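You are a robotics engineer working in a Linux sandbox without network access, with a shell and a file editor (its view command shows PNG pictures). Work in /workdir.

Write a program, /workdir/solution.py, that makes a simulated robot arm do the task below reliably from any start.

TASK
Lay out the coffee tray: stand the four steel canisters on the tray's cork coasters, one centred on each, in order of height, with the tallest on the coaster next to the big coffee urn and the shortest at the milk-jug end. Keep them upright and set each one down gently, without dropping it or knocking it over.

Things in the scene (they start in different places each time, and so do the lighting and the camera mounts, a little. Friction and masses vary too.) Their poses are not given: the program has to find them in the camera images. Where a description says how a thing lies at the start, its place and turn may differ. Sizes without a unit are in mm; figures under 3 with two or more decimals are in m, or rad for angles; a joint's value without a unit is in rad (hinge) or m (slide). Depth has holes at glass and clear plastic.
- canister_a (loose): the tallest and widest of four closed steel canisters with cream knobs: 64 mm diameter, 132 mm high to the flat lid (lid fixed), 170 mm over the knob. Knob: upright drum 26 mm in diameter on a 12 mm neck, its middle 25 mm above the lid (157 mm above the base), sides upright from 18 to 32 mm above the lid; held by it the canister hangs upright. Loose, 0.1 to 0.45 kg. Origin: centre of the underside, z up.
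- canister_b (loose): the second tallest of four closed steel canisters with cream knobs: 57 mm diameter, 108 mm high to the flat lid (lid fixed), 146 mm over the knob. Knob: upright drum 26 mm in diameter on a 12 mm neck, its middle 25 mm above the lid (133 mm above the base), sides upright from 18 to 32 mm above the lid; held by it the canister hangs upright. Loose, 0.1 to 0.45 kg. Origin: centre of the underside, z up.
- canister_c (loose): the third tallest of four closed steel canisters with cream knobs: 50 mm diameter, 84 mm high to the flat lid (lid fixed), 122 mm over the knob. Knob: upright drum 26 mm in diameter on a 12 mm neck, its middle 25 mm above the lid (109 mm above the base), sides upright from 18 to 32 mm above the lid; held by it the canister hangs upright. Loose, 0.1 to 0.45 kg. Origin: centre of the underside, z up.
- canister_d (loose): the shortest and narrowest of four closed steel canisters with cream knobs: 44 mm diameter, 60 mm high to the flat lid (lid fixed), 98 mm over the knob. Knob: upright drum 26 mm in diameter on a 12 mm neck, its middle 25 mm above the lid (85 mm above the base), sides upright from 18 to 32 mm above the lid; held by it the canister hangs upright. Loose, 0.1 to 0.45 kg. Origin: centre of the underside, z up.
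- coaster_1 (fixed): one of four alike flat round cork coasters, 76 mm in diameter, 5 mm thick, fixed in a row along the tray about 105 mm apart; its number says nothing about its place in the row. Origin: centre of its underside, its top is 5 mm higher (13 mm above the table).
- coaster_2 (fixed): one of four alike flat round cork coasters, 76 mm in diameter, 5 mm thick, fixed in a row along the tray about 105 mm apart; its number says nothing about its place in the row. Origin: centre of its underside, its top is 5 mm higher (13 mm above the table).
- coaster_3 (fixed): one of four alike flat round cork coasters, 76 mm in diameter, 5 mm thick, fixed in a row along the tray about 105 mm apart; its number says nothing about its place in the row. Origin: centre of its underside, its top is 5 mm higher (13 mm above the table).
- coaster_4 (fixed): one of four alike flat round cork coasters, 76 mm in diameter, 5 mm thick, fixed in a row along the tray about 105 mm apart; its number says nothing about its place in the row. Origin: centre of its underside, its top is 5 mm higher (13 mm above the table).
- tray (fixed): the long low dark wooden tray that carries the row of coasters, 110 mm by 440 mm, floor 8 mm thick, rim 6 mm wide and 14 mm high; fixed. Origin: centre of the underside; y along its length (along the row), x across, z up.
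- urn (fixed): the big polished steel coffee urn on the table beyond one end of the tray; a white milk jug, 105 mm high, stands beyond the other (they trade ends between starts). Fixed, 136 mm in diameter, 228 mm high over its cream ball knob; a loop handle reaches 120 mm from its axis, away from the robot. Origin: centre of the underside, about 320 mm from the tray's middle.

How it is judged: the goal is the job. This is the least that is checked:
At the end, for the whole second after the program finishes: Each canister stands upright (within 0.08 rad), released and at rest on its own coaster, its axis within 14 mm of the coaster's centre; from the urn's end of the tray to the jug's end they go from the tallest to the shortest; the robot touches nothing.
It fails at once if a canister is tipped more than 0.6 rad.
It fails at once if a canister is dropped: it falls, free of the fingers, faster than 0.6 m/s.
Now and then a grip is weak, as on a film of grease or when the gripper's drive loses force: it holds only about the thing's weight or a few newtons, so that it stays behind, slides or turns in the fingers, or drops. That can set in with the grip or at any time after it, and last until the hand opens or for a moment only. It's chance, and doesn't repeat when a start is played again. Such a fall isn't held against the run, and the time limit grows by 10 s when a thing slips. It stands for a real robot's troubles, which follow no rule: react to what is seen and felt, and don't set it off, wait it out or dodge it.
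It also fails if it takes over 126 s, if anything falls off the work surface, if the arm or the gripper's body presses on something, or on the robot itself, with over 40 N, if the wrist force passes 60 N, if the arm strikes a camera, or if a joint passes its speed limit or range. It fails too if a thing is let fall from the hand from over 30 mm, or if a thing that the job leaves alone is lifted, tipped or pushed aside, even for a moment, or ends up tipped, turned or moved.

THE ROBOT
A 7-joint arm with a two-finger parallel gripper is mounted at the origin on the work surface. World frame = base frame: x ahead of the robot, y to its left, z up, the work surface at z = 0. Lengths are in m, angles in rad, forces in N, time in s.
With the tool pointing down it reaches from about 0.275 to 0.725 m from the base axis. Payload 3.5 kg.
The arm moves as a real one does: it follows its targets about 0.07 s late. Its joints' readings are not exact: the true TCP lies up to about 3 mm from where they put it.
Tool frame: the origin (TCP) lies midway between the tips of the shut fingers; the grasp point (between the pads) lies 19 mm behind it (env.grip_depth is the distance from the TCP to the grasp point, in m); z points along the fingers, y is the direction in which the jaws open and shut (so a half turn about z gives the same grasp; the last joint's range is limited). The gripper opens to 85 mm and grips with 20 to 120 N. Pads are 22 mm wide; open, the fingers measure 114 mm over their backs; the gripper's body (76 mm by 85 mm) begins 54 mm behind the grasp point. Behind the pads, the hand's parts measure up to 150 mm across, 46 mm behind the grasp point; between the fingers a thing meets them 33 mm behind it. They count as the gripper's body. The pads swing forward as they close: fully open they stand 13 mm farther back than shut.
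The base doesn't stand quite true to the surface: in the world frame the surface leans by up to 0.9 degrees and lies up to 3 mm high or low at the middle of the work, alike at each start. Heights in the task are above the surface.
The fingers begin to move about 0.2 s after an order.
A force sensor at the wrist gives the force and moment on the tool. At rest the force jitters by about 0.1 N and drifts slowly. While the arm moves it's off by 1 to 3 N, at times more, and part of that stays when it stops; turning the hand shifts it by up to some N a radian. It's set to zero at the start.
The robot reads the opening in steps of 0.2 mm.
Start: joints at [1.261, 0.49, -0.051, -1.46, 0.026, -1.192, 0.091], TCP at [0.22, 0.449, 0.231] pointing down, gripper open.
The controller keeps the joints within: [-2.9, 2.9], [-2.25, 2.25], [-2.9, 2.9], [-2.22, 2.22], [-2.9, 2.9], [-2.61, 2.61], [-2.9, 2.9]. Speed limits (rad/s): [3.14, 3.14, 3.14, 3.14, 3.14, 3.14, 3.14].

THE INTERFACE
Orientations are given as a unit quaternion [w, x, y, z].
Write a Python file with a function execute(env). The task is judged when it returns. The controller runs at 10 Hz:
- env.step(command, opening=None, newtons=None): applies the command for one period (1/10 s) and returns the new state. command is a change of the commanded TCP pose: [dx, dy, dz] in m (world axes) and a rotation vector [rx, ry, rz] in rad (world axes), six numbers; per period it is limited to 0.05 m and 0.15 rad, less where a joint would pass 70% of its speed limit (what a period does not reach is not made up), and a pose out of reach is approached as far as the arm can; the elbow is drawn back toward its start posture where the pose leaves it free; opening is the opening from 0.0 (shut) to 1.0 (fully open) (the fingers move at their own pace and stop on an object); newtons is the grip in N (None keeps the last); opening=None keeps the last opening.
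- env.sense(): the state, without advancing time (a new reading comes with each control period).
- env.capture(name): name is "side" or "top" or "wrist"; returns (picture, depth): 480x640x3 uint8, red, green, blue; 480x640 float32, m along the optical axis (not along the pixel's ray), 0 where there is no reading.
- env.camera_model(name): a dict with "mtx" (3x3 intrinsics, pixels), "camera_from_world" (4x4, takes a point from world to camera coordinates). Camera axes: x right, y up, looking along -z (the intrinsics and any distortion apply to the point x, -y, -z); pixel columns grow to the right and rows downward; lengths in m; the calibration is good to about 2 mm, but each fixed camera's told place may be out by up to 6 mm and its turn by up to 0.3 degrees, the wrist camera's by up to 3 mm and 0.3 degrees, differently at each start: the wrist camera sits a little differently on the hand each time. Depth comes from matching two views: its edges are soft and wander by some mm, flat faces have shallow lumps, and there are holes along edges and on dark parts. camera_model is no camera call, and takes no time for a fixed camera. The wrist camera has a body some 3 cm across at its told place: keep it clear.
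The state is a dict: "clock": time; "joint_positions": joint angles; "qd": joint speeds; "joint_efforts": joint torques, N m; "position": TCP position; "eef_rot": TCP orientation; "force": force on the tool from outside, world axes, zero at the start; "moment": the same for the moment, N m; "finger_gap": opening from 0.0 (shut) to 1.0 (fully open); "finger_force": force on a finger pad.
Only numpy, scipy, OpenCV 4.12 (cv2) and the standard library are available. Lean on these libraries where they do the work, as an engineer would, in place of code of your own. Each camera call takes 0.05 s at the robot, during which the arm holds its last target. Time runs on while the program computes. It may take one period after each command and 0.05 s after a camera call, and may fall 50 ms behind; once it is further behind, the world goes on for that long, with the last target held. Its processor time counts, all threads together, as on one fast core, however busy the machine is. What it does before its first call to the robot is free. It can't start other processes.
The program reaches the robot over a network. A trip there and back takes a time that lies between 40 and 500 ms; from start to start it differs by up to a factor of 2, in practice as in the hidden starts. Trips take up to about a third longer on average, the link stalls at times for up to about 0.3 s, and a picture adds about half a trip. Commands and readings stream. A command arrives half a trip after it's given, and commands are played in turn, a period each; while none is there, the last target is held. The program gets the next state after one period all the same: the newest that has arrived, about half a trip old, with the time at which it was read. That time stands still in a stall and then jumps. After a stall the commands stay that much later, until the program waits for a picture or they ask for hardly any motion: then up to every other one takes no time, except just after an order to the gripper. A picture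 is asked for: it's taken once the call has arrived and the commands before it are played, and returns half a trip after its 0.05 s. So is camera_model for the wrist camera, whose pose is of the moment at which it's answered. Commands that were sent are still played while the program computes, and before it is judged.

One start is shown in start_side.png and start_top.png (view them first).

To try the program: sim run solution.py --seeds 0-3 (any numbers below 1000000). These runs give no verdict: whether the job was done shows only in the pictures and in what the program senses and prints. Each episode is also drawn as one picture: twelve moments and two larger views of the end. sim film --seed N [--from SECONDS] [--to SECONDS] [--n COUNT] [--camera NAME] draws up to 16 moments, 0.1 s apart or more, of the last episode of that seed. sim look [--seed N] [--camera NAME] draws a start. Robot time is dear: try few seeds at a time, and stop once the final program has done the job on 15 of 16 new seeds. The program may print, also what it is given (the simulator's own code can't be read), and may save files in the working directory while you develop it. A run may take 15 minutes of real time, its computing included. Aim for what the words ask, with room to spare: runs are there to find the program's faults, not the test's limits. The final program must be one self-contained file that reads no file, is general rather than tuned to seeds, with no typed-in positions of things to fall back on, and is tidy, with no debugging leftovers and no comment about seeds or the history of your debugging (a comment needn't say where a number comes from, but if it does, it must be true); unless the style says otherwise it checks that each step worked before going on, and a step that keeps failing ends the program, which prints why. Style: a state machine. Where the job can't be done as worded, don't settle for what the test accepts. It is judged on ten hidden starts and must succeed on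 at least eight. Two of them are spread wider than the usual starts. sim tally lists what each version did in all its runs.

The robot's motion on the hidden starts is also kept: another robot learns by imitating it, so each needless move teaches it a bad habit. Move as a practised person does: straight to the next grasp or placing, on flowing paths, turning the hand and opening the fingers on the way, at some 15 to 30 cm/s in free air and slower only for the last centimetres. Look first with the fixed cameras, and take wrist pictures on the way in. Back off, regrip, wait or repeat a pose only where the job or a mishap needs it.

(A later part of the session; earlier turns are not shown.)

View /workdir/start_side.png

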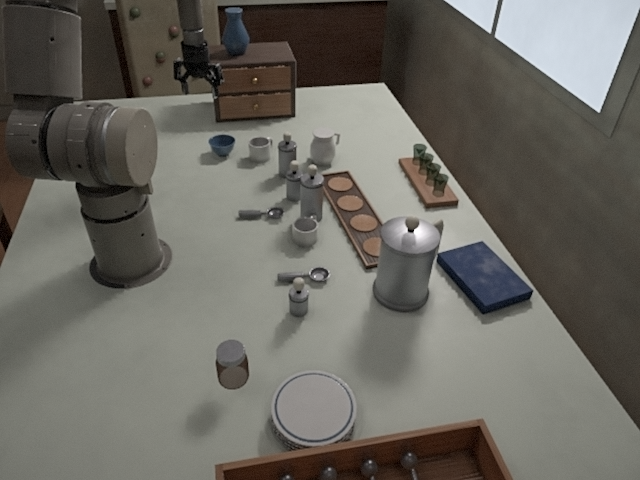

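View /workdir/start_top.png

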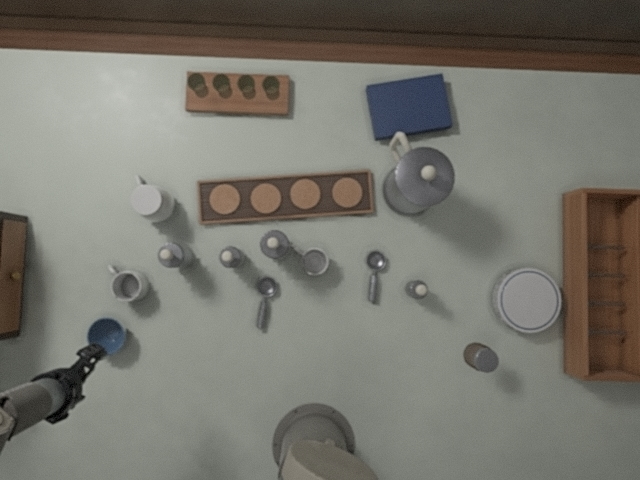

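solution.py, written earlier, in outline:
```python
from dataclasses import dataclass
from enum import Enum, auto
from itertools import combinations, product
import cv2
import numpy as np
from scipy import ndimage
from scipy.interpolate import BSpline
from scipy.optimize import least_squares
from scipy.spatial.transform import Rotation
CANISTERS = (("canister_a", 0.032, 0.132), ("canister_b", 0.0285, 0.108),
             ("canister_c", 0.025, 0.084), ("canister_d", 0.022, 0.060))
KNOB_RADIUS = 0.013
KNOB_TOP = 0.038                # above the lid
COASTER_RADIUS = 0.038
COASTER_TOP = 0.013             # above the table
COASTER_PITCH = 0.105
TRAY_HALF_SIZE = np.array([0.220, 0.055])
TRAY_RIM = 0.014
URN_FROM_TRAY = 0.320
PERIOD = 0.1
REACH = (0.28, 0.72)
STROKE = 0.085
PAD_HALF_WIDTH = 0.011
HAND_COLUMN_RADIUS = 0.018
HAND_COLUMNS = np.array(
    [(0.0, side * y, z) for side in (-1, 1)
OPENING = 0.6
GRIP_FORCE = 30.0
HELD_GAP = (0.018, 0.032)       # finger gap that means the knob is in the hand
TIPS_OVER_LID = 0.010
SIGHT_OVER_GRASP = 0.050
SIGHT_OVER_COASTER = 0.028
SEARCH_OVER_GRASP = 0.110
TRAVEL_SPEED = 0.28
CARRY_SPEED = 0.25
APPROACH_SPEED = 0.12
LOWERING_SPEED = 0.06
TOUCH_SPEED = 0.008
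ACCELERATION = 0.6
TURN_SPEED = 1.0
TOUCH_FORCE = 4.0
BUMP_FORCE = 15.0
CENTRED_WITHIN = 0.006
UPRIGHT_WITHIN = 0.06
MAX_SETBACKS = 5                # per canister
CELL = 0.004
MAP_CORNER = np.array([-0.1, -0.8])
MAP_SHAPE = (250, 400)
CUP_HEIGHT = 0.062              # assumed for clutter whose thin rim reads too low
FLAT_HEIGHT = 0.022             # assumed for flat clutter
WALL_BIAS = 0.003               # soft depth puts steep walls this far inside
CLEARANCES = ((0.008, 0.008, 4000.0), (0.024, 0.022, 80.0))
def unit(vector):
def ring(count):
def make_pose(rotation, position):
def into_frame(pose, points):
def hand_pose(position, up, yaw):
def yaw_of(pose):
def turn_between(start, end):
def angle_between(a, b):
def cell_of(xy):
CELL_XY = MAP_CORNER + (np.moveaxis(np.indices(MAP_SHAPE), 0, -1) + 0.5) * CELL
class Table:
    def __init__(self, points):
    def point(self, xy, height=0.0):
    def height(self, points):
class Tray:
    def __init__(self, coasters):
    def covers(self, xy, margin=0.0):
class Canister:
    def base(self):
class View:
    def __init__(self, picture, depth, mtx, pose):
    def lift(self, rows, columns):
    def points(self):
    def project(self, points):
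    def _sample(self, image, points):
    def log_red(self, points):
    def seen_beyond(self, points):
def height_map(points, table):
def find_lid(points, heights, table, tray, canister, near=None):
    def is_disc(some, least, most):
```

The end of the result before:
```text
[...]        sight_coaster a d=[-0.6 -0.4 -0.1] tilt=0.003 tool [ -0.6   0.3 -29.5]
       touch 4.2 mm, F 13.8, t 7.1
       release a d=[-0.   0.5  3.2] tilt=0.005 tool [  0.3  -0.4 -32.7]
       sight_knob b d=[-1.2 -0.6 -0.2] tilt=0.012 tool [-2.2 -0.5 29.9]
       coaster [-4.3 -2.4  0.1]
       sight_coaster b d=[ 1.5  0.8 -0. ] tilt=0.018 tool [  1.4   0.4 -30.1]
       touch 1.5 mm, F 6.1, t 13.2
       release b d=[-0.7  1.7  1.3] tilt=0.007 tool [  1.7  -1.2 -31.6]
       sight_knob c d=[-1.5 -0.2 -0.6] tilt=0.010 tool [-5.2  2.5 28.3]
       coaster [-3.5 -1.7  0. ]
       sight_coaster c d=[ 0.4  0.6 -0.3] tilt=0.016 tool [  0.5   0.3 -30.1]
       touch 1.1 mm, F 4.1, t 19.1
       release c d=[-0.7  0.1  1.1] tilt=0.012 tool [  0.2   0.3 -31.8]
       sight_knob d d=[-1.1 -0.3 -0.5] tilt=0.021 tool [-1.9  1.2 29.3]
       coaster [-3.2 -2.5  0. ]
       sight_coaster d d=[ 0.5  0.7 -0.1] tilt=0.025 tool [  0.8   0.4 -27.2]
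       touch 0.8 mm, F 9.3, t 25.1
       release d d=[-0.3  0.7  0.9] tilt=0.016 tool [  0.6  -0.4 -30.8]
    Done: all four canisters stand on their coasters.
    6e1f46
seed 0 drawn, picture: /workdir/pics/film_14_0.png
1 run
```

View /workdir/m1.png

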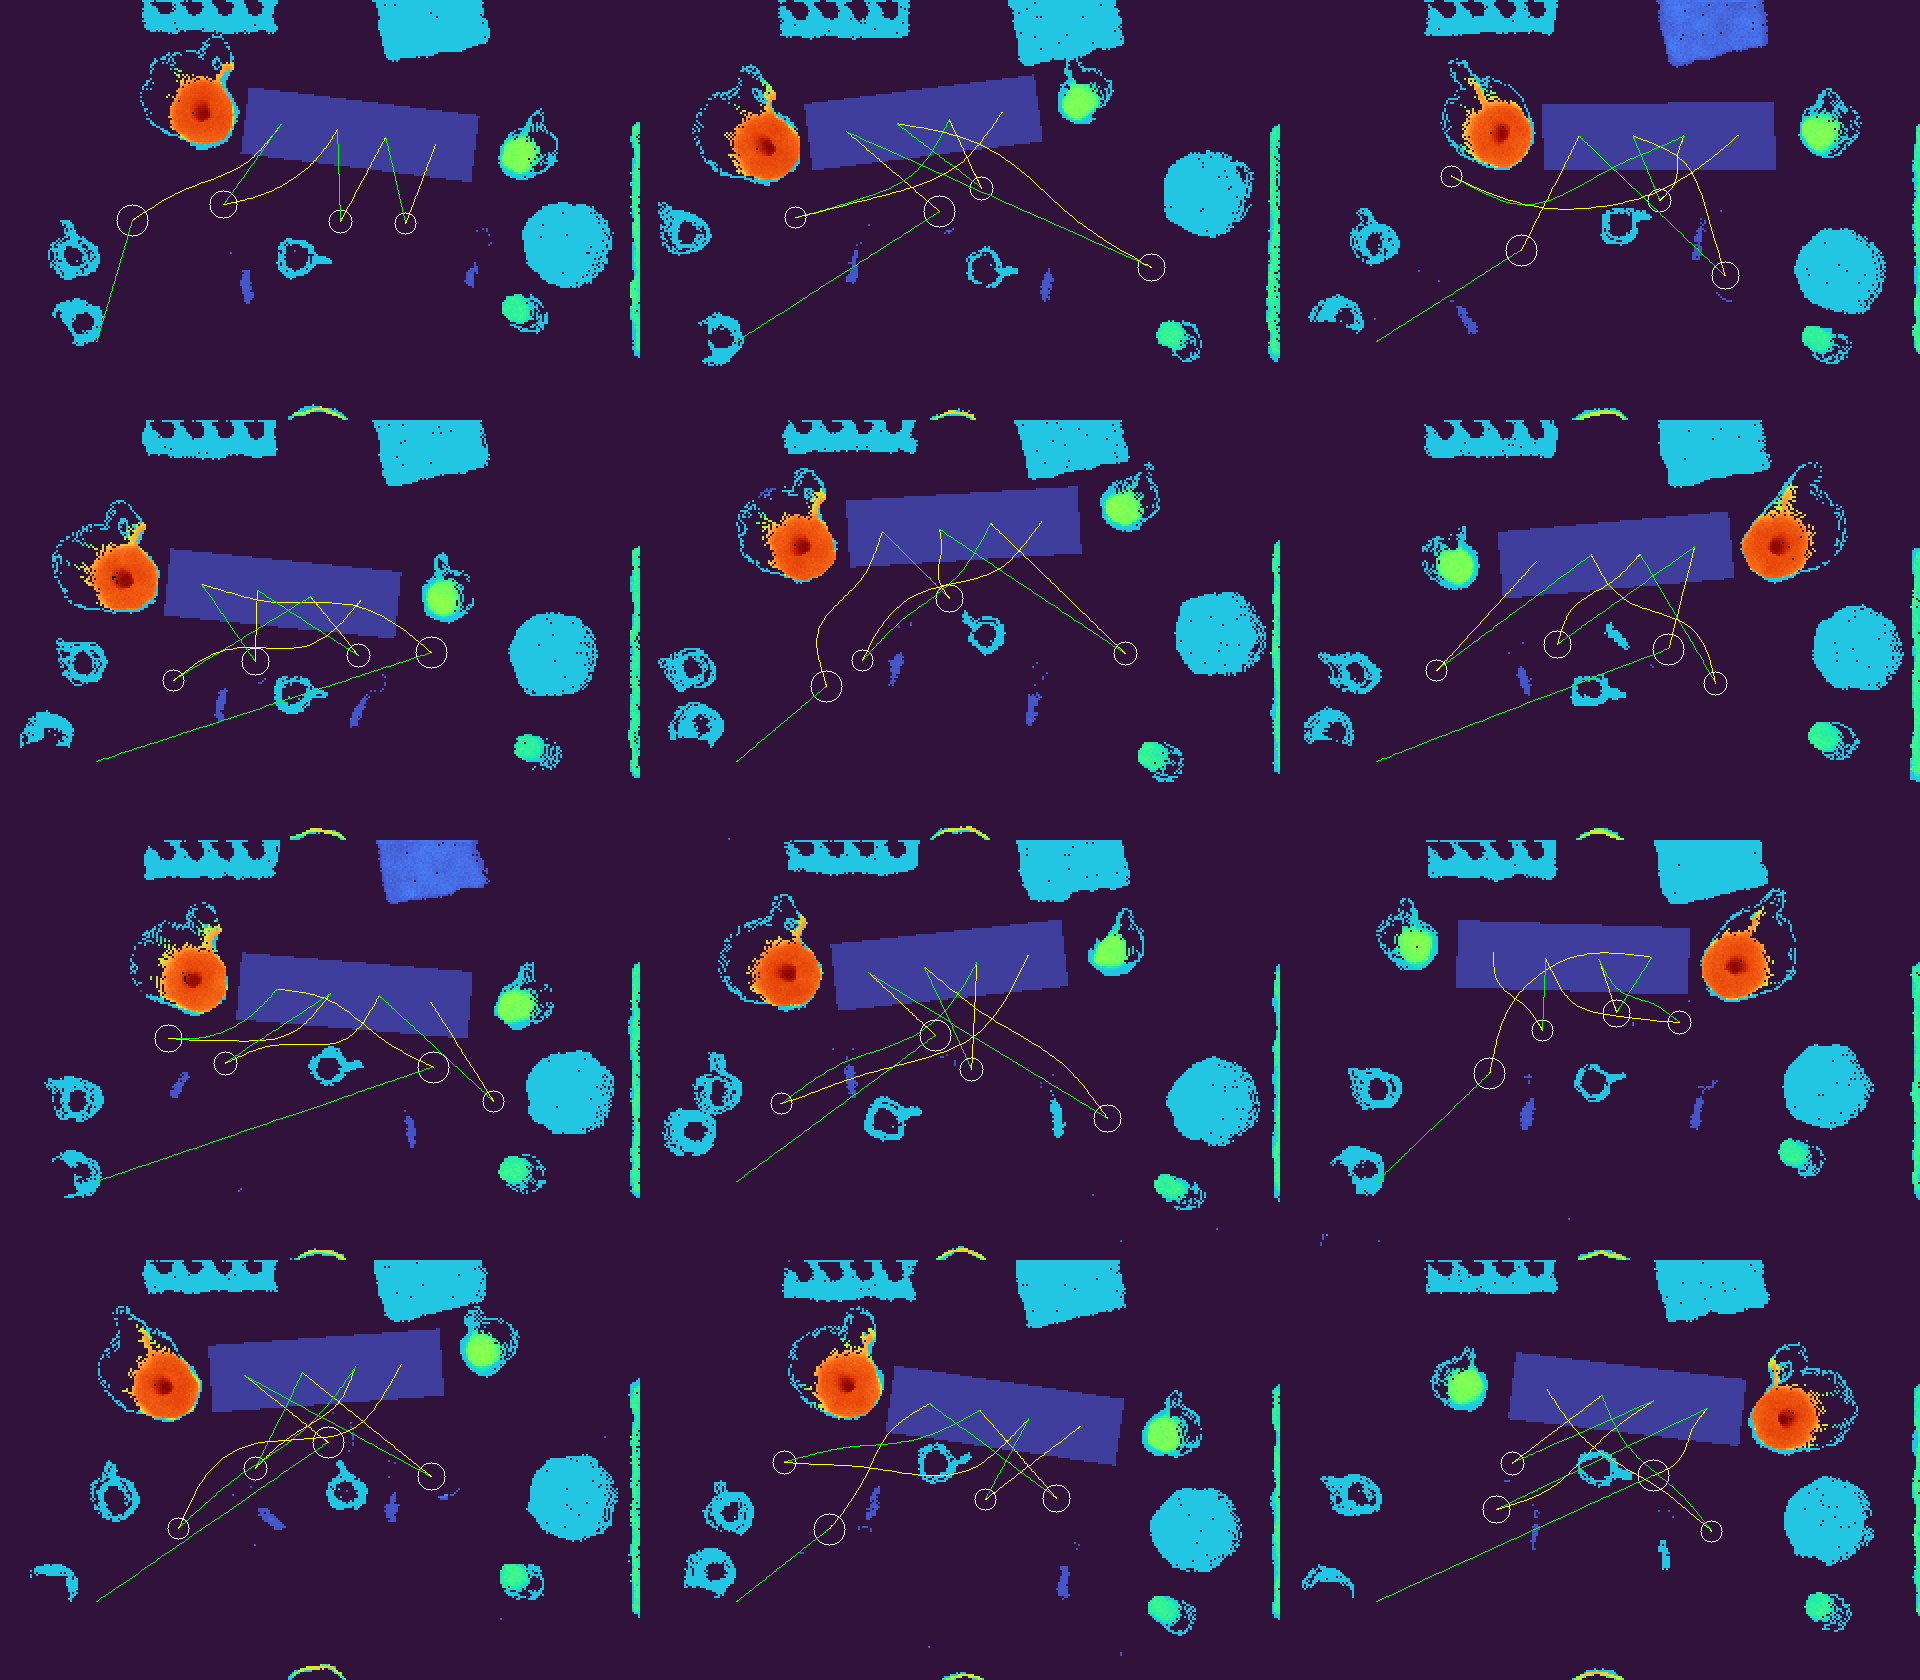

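```bash
cd /workdir; cat > an.py <<'E'
import sys,pickle
from solution import *
np.set_printoptions(precision=1,suppress=True,linewidth=200)
log,pics,fits,mount,K,mt,ms=pickle.load(open(f'data/r_{sys.argv[1]}.pkl','rb'))
def TT(s): return make_pose(Rotation.from_quat(s['eef_rot'],scalar_first=True).as_matrix(),s['position'])
ims={}
for i,n,R,H,r in fits:
    st,cam,(rgb,dep),s=pics[i];v=View(rgb,dep,K,TT(s)@mount)
    im=ims.setdefault(i,cv2.resize(rgb[...,::-1],None,fx=2,fy=2))
    if r is None: continue
    lid,ax=r;u=unit(np.cross(ax,[1,0,0]));B=np.array([u,np.cross(ax,u)])
    for rr,h in ([(R,0)] if n=='co' else [(R,0),(R,-H),(.013,.032)]):
        c,ro,_=v.project(lid+h*ax+ring(40)*rr@B)
        for x,y in zip(c,ro): cv2.circle(im,(int(x*2+1),int(y*2+1)),1,(0,0,255) if n=='co' else (0,255,0),-1)
    if n!='co':
        P=v.points();rho=np.linalg.norm(P[:,:2]-lid[:2],axis=1);k=(rho>.06)&(rho<.13)&(abs(P[:,2])<.03)
        Q=P[k];A=np.c_[Q[:,:2]-lid[:2],np.ones(len(Q))];kk=Q[:,2]<np.percentile(Q[:,2],30)
        for t in(.005,.003,.002): c=np.linalg.lstsq(A[kk],Q[kk,2],rcond=None)[0];kk=abs(A@c-Q[:,2])<t
        print(st,n,'lid-table-H %.1f'%((lid[2]-c[2]-H)*1e3),c*1e3)
L=[im[280:800,420:900] for im in ims.values()]
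while len(L)%4: L.append(L[0]*0)
cv2.imwrite('m1.png',np.vstack([np.hstack(L[i:i+4]) for i in range(0,len(L),4)]))
t0,t1=map(float,sys.argv[2:4])
for st,c,k,s in log:
    if t0<s['clock']<t1: print(st,'%.2f'%s['clock'],c[:3]*1e3,s['position']*1e3,s['force'],'%.1f %.1f'%(s['finger_gap']*85,s['finger_force']),k['opening'])
E
python3 an.py 6e1f46 0 14.3
```

View /workdir/m1.png

```text
sight_knob canister_a lid-table-H 0.2 [-19.   -1.   -2.3]
sight_coaster canister_a lid-table-H 53.8 [-21.6  -0.2  -7.8]
release canister_a lid-table-H 13.2 [-23.9  -0.1  -4.9]
sight_knob canister_b lid-table-H 0.2 [-20.9  -2.4  -3.1]
sight_coaster canister_b lid-table-H 49.5 [-23.5   1.2  -4.8]
release canister_b lid-table-H 13.3 [-22.5   1.3  -3.8]
sight_knob canister_c lid-table-H -0.1 [-19.7   0.5  -1.9]
sight_coaster canister_c lid-table-H 48.1 [-22.9   1.1  -3.9]
release canister_c lid-table-H 13.0 [-22.6   0.6  -2.8]
sight_knob canister_d lid-table-H -0.1 [-19.8   1.6  -1.4]
sight_coaster canister_d lid-table-H 45.1 [-22.2   2.   -3.3]
release canister_d lid-table-H 13.0 [-20.9   2.5  -2.2]
reach 0.72 [ 0.9 -0.3  2.8] [217.1 446.  225.3] [ 0.1 -0.1 -0. ] 85.0 0.0 0.6
reach 0.82 [ 7.3 -2.2  4.3] [217.5 445.9 227.8] [-1.3 -0.1 -0.7] 85.0 0.0 0.6
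reach 0.93 [14.1 -4.2  1.9] [225.7 445.7 235.2] [-0.7 -0.3 -0.2] 78.4 0.0 0.6
reach 1.02 [19.9 -5.9 -1.1] [240.8 442.9 239.9] [0.2 0.4 0.1] 64.7 0.0 0.6
reach 1.12 [25.1 -7.4 -3.9] [261.1 437.4 240.3] [-0.8  0.4  0.3] 51.6 0.0 0.6
reach 1.23 [26.4 -7.8 -4.4] [286.1 429.6 236.3] [ 0.1 -0.2 -0. ] 51.0 0.0 0.6
reach 1.32 [26.5 -7.8 -4. ] [312.9 421.3 231.2] [-0.7  0.2 -0.3] 51.0 0.0 0.6
reach 1.43 [26.5 -7.8 -4. ] [340.  412.4 227.1] [ 0.2 -0.3 -1. ] 51.0 0.0 0.6
reach 1.52 [26.4 -7.8 -4.5] [366.9 404.1 223.2] [-0.1  0.2  0.4] 51.0 0.0 0.6
reach 1.62 [24.9 -7.4 -4.9] [390.3 397.5 218.8] [0.2 0.5 0.6] 51.0 0.0 0.6
reach 1.73 [19.6 -5.8 -3.9] [417.3 389.3 213.2] [ 1.3  0.7 -0.3] 51.0 0.0 0.6
reach 1.82 [13.8 -4.1 -3.6] [437.5 382.8 208.7] [1.3 0.2 0.3] 51.0 0.0 0.6
reach 1.92 [ 7.1 -2.1 -4.7] [450.7 379.  205.2] [1.6 0.  0.3] 51.0 0.0 0.6
reach 2.02 [ 0.9 -0.3 -2.8] [458.1 376.7 200.8] [ 1.3  0.2 -0.2] 51.0 0.0 0.6
grasp 2.23 [-0.7 -0.1 -2.9] [459.1 378.5 198.5] [ 0.1  0.1 -0.2] 51.0 0.0 None
grasp 2.34 [-1.8 -0.3 -8.6] [459.  378.6 196.9] [0.4 0.3 0.6] 51.0 0.0 None
grasp 2.44 [ -1.6  -0.2 -11.8] [457.4 378.7 189.2] [0.4 0.4 0.3] 51.0 0.0 None
grasp 2.54 [ -0.8  -0.1 -11.9] [454.9 378.1 175.8] [-0.5 -0.1  0.1] 51.0 0.0 None
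grasp 2.64 [ -0.3  -0.  -11.9] [453.5 377.7 162.8] [ 0.4 -0.1 -0.2] 51.0 0.0 None
grasp 2.73 [-0.  -0.  -8.8] [453.5 377.8 152.2] [ 0.8  0.3 -0.8] 51.0 0.0 None
grasp 2.84 [-0. -0. -3.] [453.2 377.3 142.2] [ 0.5 -0.2 -0.6] 51.0 0.0 0.0
grasp 2.94 [0. 0. 0.] [452.9 377.6 139. ] [ 0.8  0.1 -0.4] 51.0 0.0 None
grasp 3.04 [0. 0. 0.] [453.1 378.5 139.2] [0.5 0.3 0. ] 44.0 0.0 None
grasp 3.14 [0. 0. 0.] [453.3 378.  138.8] [ 0.6 -0.2  0.4] 29.1 1.1 None
grasp 3.24 [0. 0. 0.] [453.4 377.8 139.1] [ 0.6 -0.2 -1.2] 24.7 32.3 None
carry 3.33 [ 0.1 -0.1  7.5] [453.3 377.8 139.3] [ 0.5 -0.1 -3.4] 24.7 32.2 None
carry 3.44 [ 0.1 -0.1  7.5] [451.9 376.2 144.6] [-0.7 -0.7 -3.5] 24.7 32.1 None
carry 3.54 [ 0.2 -0.3 11.4] [453.7 377.2 154.8] [ 1.2  0.5 -3.7] 24.7 32.2 None
carry 3.63 [ 0.6 -0.9 19.5] [453.6 376.9 165.1] [ 0.1 -0.3 -4.6] 24.7 32.1 None
carry 3.73 [ 1.2 -1.9 23.6] [453.4 375.7 182.6] [-0.  -0.2 -4. ] 24.7 32.1 None
carry 3.84 [ 2.2 -3.4 24. ] [455.4 374.3 208.8] [ 0.6  0.3 -2.8] 24.7 32.1 None
carry 3.93 [ 3.6 -5.4 23.5] [457.7 371.6 231.7] [-0.3  0.7 -3.3] 24.7 32.1 None
carry 4.03 [ 5.6 -8.5 22.1] [461.  366.4 255.4] [-0.3  0.5 -2.4] 24.7 32.1 None
carry 4.13 [  8.5 -12.9  18.7] [466.2 358.6 277.8] [ 0.1 -1.  -2.8] 24.7 32.1 None
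carry 4.24 [ 11.3 -17.2  12.8] [475.3 345.3 298.7] [ 0.2  0.1 -1.6] 24.7 32.1 None
carry 4.33 [ 12.3 -20.2   5.6] [485.8 329.9 311.2] [-0.2  0.5 -1.8] 24.7 32.1 None
carry 4.44 [ 11.4 -21.5   0.7] [499.3 308.3 317.9] [ 0.7 -0.  -2. ] 24.7 32.1 None
carry 4.53 [  9.9 -22.3  -0.8] [510.  288.5 318.5] [ 0.9  0.8 -3.5] 24.7 32.1 None
carry 4.63 [  8.9 -22.7  -0.8] [520.2 265.7 318.4] [ 1.2  0.  -2.9] 24.7 32.1 None
carry 4.73 [  8.7 -22.8  -0.8] [529.1 243.  317.4] [ 1.1 -0.4 -2.6] 24.7 32.1 None
carry 4.84 [  9.2 -22.6  -0.8] [538.3 218.3 316.7] [ 0.6 -0.5 -3.2] 24.7 32.1 None
carry 4.94 [ 10.4 -22.   -0.8] [546.8 195.4 317. ] [ 0.5 -0.4 -2.1] 24.7 32.1 None
carry 5.04 [ 12.8 -20.7  -1.1] [557.4 173.6 316.1] [ 0.7 -0.7 -3.6] 24.7 32.1 None
carry 5.14 [ 15.4 -18.7  -2.6] [569.7 152.4 315.3] [-1.1 -1.4 -4.6] 24.7 32.1 None
carry 5.23 [ 17.  -16.2  -6.2] [584.  134.9 313.3] [ 0.8 -1.3 -2.7] 24.7 32.1 None
carry 5.33 [ 16.5 -13.8 -11.3] [601.1 118.5 307.5] [ 0.9 -0.5 -2.5] 24.7 32.1 None
carry 5.44 [ 13.4 -10.6 -17.2] [619.5 103.3 295.3] [ 2.1 -0.6 -1.5] 24.7 32.1 None
carry 5.54 [  8.8  -6.7 -21.6] [632.5  92.1 277.6] [ 1.5 -0.8 -1.3] 24.7 32.2 None
carry 5.64 [  4.8  -3.7 -23.1] [642.6  85.4 256.3] [ 1.2 -0.9 -2.5] 24.7 32.1 None
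carry 5.73 [  2.1  -1.6 -19.8] [647.4  82.9 235.1] [ 2.3 -1.  -2. ] 24.7 32.1 None
carry 5.84 [  0.6  -0.5 -13.2] [649.   80.9 212.5] [ 1.7 -1.2 -4. ] 24.7 32.1 None
carry 5.94 [ 0.1 -0.1 -6.2] [649.3  80.5 198.7] [ 1.5 -0.8 -3.7] 24.7 32.1 None
carry 6.04 [ 0.1 -0.1 -6.2] [649.6  80.8 192.1] [ 0.9 -0.4 -2.9] 24.7 32.1 None
set_down 6.26 [-0.7 -0.4 -2.2] [649.4  80.5 184.5] [ 0.8 -0.8 -2.8] 24.7 32.1 None
set_down 6.36 [-1.3 -0.7 -5. ] [649.8  80.1 182.4] [ 1.6 -0.4 -1.9] 24.7 32.1 None
set_down 6.46 [-0.9 -0.5 -5.2] [647.2  79.5 175.7] [ 0.7 -0.4 -3.3] 24.7 32.1 None
set_down 6.56 [-0.6 -0.3 -5.3] [645.7  78.7 170.6] [ 0.2 -1.  -3.1] 24.7 32.1 None
set_down 6.66 [-0.4 -0.2 -5.3] [645.7  78.4 166.4] [ 1.4 -0.3 -2.9] 24.7 32.1 None
set_down 6.75 [-0.2 -0.1 -5.3] [645.8  78.5 163. ] [ 0.9 -0.4 -2.7] 24.7 32.1 None
set_down 6.86 [-0.  -0.  -5.3] [645.8  78.6 157.6] [ 1.2 -0.4 -2.4] 24.7 32.1 None
set_down 6.96 [-0. -0. -3.] [645.1  78.5 151.3] [ 0.8 -0.6 -2.9] 24.7 32.1 None
set_down 7.06 [-0.  -0.  -0.8] [646.3  77.9 149.7] [ 0.3  1.9 13.8] 24.7 33.6 None
release 7.15 [0. 0. 0.] [646.4  77.9 149.6] [-2.2  2.4 21.3] 24.7 34.3 0.6
release 7.26 [0. 0. 0.] [646.6  77.9 149.6] [-3.2  2.6 24.9] 24.9 34.6 None
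release 7.36 [0. 0. 0.] [645.8  77.6 147.2] [ 1.8 -0.3 -0. ] 31.9 0.0 None
release 7.46 [0. 0. 0.] [645.   77.3 146.4] [ 1.1 -0.4  0.7] 46.6 0.0 None
reach 7.74 [-0.   0.   4.4] [645.   77.9 146.2] [ 1.3 -0.3 -0.4] 51.0 0.0 0.6
reach 7.84 [-0.   0.   6.7] [643.8  78.  149. ] [ 1.1 -0.4 -0.4] 51.0 0.0 0.6
reach 7.94 [-0.1  0.1 13.3] [644.2  78.2 157. ] [ 1.1 -0.3 -0.3] 51.0 0.0 0.6
reach 8.04 [-1.   0.7 17.1] [644.3  78.2 170.3] [ 1.2 -0.3 -0.7] 51.0 0.0 0.6
reach 8.14 [-3.7  2.7 11.9] [644.2  78.8 187.9] [ 0.8 -0.8  0.7] 51.0 0.0 0.6
reach 8.24 [-8.4  6.1  5.3] [642.1  80.  201.4] [ 1.1 -1.3  1.1] 51.0 0.0 0.6
reach 8.34 [-13.7  10.    0.6] [634.   86.5 207. ] [ 1.7 -1.2  1.8] 51.0 0.0 0.6
reach 8.43 [-18.   13.1  -2.4] [621.   96.4 206.8] [ 1.1 -1.   0.3] 51.0 0.0 0.6
reach 8.54 [-21.1  15.4  -3.8] [601.7 110.2 204.8] [ 1.6 -0.5  0.1] 51.0 0.0 0.6
reach 8.64 [-21.2  15.5  -4. ] [580.5 125.9 201.3] [ 1.  -1.6 -0.1] 51.0 0.0 0.6
reach 8.74 [-21.1  15.4  -4.5] [559.  141.8 197.6] [ 1.6 -0.4  0.3] 51.0 0.0 0.6
reach 8.84 [-19.2  14.   -4.9] [538.  157.4 193.5] [ 0.3 -0.3 -0.4] 51.0 0.0 0.6
reach 8.94 [-14.9  10.9  -4.1] [518.6 171.8 188.8] [-0.6 -0.8 -0.4] 51.0 0.0 0.6
reach 9.04 [-10.4   7.6  -3.8] [503.2 183.  184.7] [ 0.  -0.7  0.2] 51.0 0.0 0.6
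reach 9.14 [-5.   3.7 -4.9] [492.9 190.9 181. ] [ 0.5 -0.4  0.4] 51.0 0.0 0.6
reach 9.23 [-0.5  0.4 -2.6] [488.2 194.5 176.5] [ 0.6 -0.1 -0.6] 51.0 0.0 0.6
grasp 9.45 [-0.3 -0.1 -2.7] [487.3 194.  171.9] [ 0.7 -0.4  0.2] 51.0 0.0 None
grasp 9.56 [-0.8 -0.2 -8.1] [487.7 193.8 169.6] [ 1.5 -0.7 -0.2] 51.0 0.0 None
grasp 9.66 [ -0.7  -0.2 -11.4] [487.6 193.5 166. ] [ 1.6 -1.   1.8] 51.0 0.0 None
grasp 9.75 [ -0.4  -0.1 -11.4] [486.6 193.2 156.6] [ 1.2 -0.9  0.5] 51.0 0.0 None
grasp 9.86 [ -0.1  -0.  -11.4] [484.5 192.8 142.5] [ 0.5 -0.7 -0.1] 51.0 0.0 None
grasp 9.96 [-0.  -0.  -8.2] [484.3 192.9 131. ] [ 0.6 -0.7 -0.3] 51.0 0.0 None
grasp 10.06 [-0.  -0.  -2.7] [484.  192.9 120.7] [ 1.1  0.1 -0.4] 51.0 0.0 0.0
grasp 10.16 [0. 0. 0.] [483.6 192.8 114.8] [ 0.9 -0.2 -0.9] 51.0 0.0 None
grasp 10.26 [0. 0. 0.] [484.3 193.  114.5] [ 1.1 -0.6 -0.1] 50.4 0.0 None
grasp 10.36 [0. 0. 0.] [484.2 192.9 114.4] [ 1.1 -0.9 -0.2] 36.6 0.0 None
grasp 10.46 [0. 0. 0.] [484.3 193.1 114.6] [ 2.1 -0.2 -1.3] 24.9 30.9 None
carry 10.56 [ 0.1 -0.1  3.3] [484.2 193.  114.6] [0.9 0.  1.3] 24.9 31.2 None
carry 10.66 [ 0.9 -1.3  7.6] [483.6 192.7 114.9] [ 1.4 -0.7 -3.5] 24.9 30.8 None
carry 10.76 [ 4.4 -6.4 11.3] [482.8 192.5 119.8] [ 0.  -0.8 -3.2] 24.9 30.8 None
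carry 10.85 [  9.4 -13.6   8.9] [485.3 191.2 129.5] [-0.   1.1 -3.7] 24.9 30.8 None
carry 10.96 [ 12.8 -18.8   5.8] [494.1 180.3 143.1] [ 1.4  0.8 -1.9] 24.9 30.8 None
carry 11.05 [ 12.2 -20.4   3.7] [504.7 165.2 150.5] [ 1.4  0.5 -2.5] 24.9 30.8 None
carry 11.15 [ 10.  -21.8   2.5] [518.3 144.7 156.7] [ 0.9 -0.5 -2.3] 24.9 30.8 None
carry 11.25 [  8.  -22.6   2.1] [529.6 123.2 159.4] [ 1.4 -0.  -2.4] 24.9 30.8 None
carry 11.35 [  7.6 -22.7   2. ] [538.5 100.8 161.3] [ 0.9 -0.5 -2.6] 24.9 30.8 None
carry 11.46 [  8.6 -22.4   2. ] [546.6  76.  163.5] [ 1.5 -1.  -3.3] 24.9 30.8 None
carry 11.56 [ 11.6 -21.    2.3] [554.3  53.2 165.6] [ 0.4 -0.8 -2.4] 24.9 30.8 None
carry 11.66 [ 15.8 -17.9   2.3] [563.9  31.2 167.9] [ 0.8 -1.4 -2. ] 24.9 30.8 None
carry 11.76 [ 18.8 -14.5   1.3] [577.1  11.1 170.3] [ 0.5 -1.9 -1.9] 24.9 30.8 None
carry 11.85 [ 16.3 -10.6  -0.6] [592.9  -4.2 172.2] [ 0.3 -1.9 -1.9] 24.9 30.8 None
carry 11.96 [11.7 -7.1 -2.4] [612.9 -18.3 172.2] [ 2.2 -1.6 -2.9] 24.9 30.8 None
carry 12.06 [ 6.2 -3.7 -4. ] [627.3 -27.2 169.9] [ 1.8 -0.7 -3.2] 24.9 30.8 None
carry 12.16 [ 0.8 -0.5 -2.6] [636.4 -32.8 166.2] [ 2.  -1.  -3.2] 24.9 30.8 None
set_down 12.43 [-1.2 -0.5 -2.5] [639.7 -33.3 161.1] [ 0.8 -0.7 -2.2] 24.9 30.8 None
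set_down 12.53 [-2.1 -0.9 -5.3] [638.9 -33.  158.4] [ 1.3 -0.2 -2.2] 24.9 30.8 None
set_down 12.62 [-1.4 -0.6 -5.6] [636.8 -33.  152.9] [ 1.2 -0.2 -3. ] 24.9 30.8 None
set_down 12.73 [-0.9 -0.4 -5.7] [634.8 -34.4 147.9] [ 0.7 -0.9 -2.6] 24.9 30.8 None
set_down 12.82 [-0.4 -0.2 -5.8] [634.8 -34.6 143.7] [ 1.5 -0.5 -2.3] 24.9 30.8 None
set_down 12.93 [-0.1 -0.1 -5.8] [633.9 -34.7 136.4] [ 1.1 -0.9 -2.8] 24.9 30.8 None
set_down 13.03 [-0.  -0.  -3.5] [633.4 -34.5 129.9] [ 1.4 -0.8 -2.9] 24.9 30.8 None
set_down 13.12 [-0.  -0.  -0.8] [633.  -34.4 126. ] [ 1.  -0.7 -2.9] 24.9 30.8 None
set_down 13.23 [-0.  -0.  -0.8] [633.8 -34.2 125.7] [0.8 0.9 6.1] 24.9 31.6 None
release 13.33 [0. 0. 0.] [633.9 -34.3 125.7] [-0.2  1.1  7.3] 24.9 31.7 0.6
release 13.43 [0. 0. 0.] [633.9 -34.4 125.7] [-0.5  1.8  9.9] 24.9 31.9 None
release 13.53 [0. 0. 0.] [633.6 -34.6 124.9] [ 0.8 -0.3  0.3] 30.7 0.0 None
release 13.63 [0. 0. 0.] [633.2 -35.  124.5] [ 1.1 -0.9  0.4] 46.8 0.0 None
reach 13.90 [-0.  -0.   4.5] [633.2 -34.9 124. ] [ 1.1 -0.7 -0.1] 51.0 0.0 0.6
reach 14.00 [-0.  -0.   7.1] [631.5 -34.7 126.3] [ 0.8 -0.3 -0.4] 51.0 0.0 0.6
reach 14.10 [-0.2 -0.  14.1] [632.1 -34.7 134.8] [ 1.3 -0.4  0.1] 51.0 0.0 0.6
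reach 14.20 [-1.3 -0.  17.3] [632.3 -34.9 149.2] [ 1.2 -0.4 -0.4] 51.0 0.0 0.6
```

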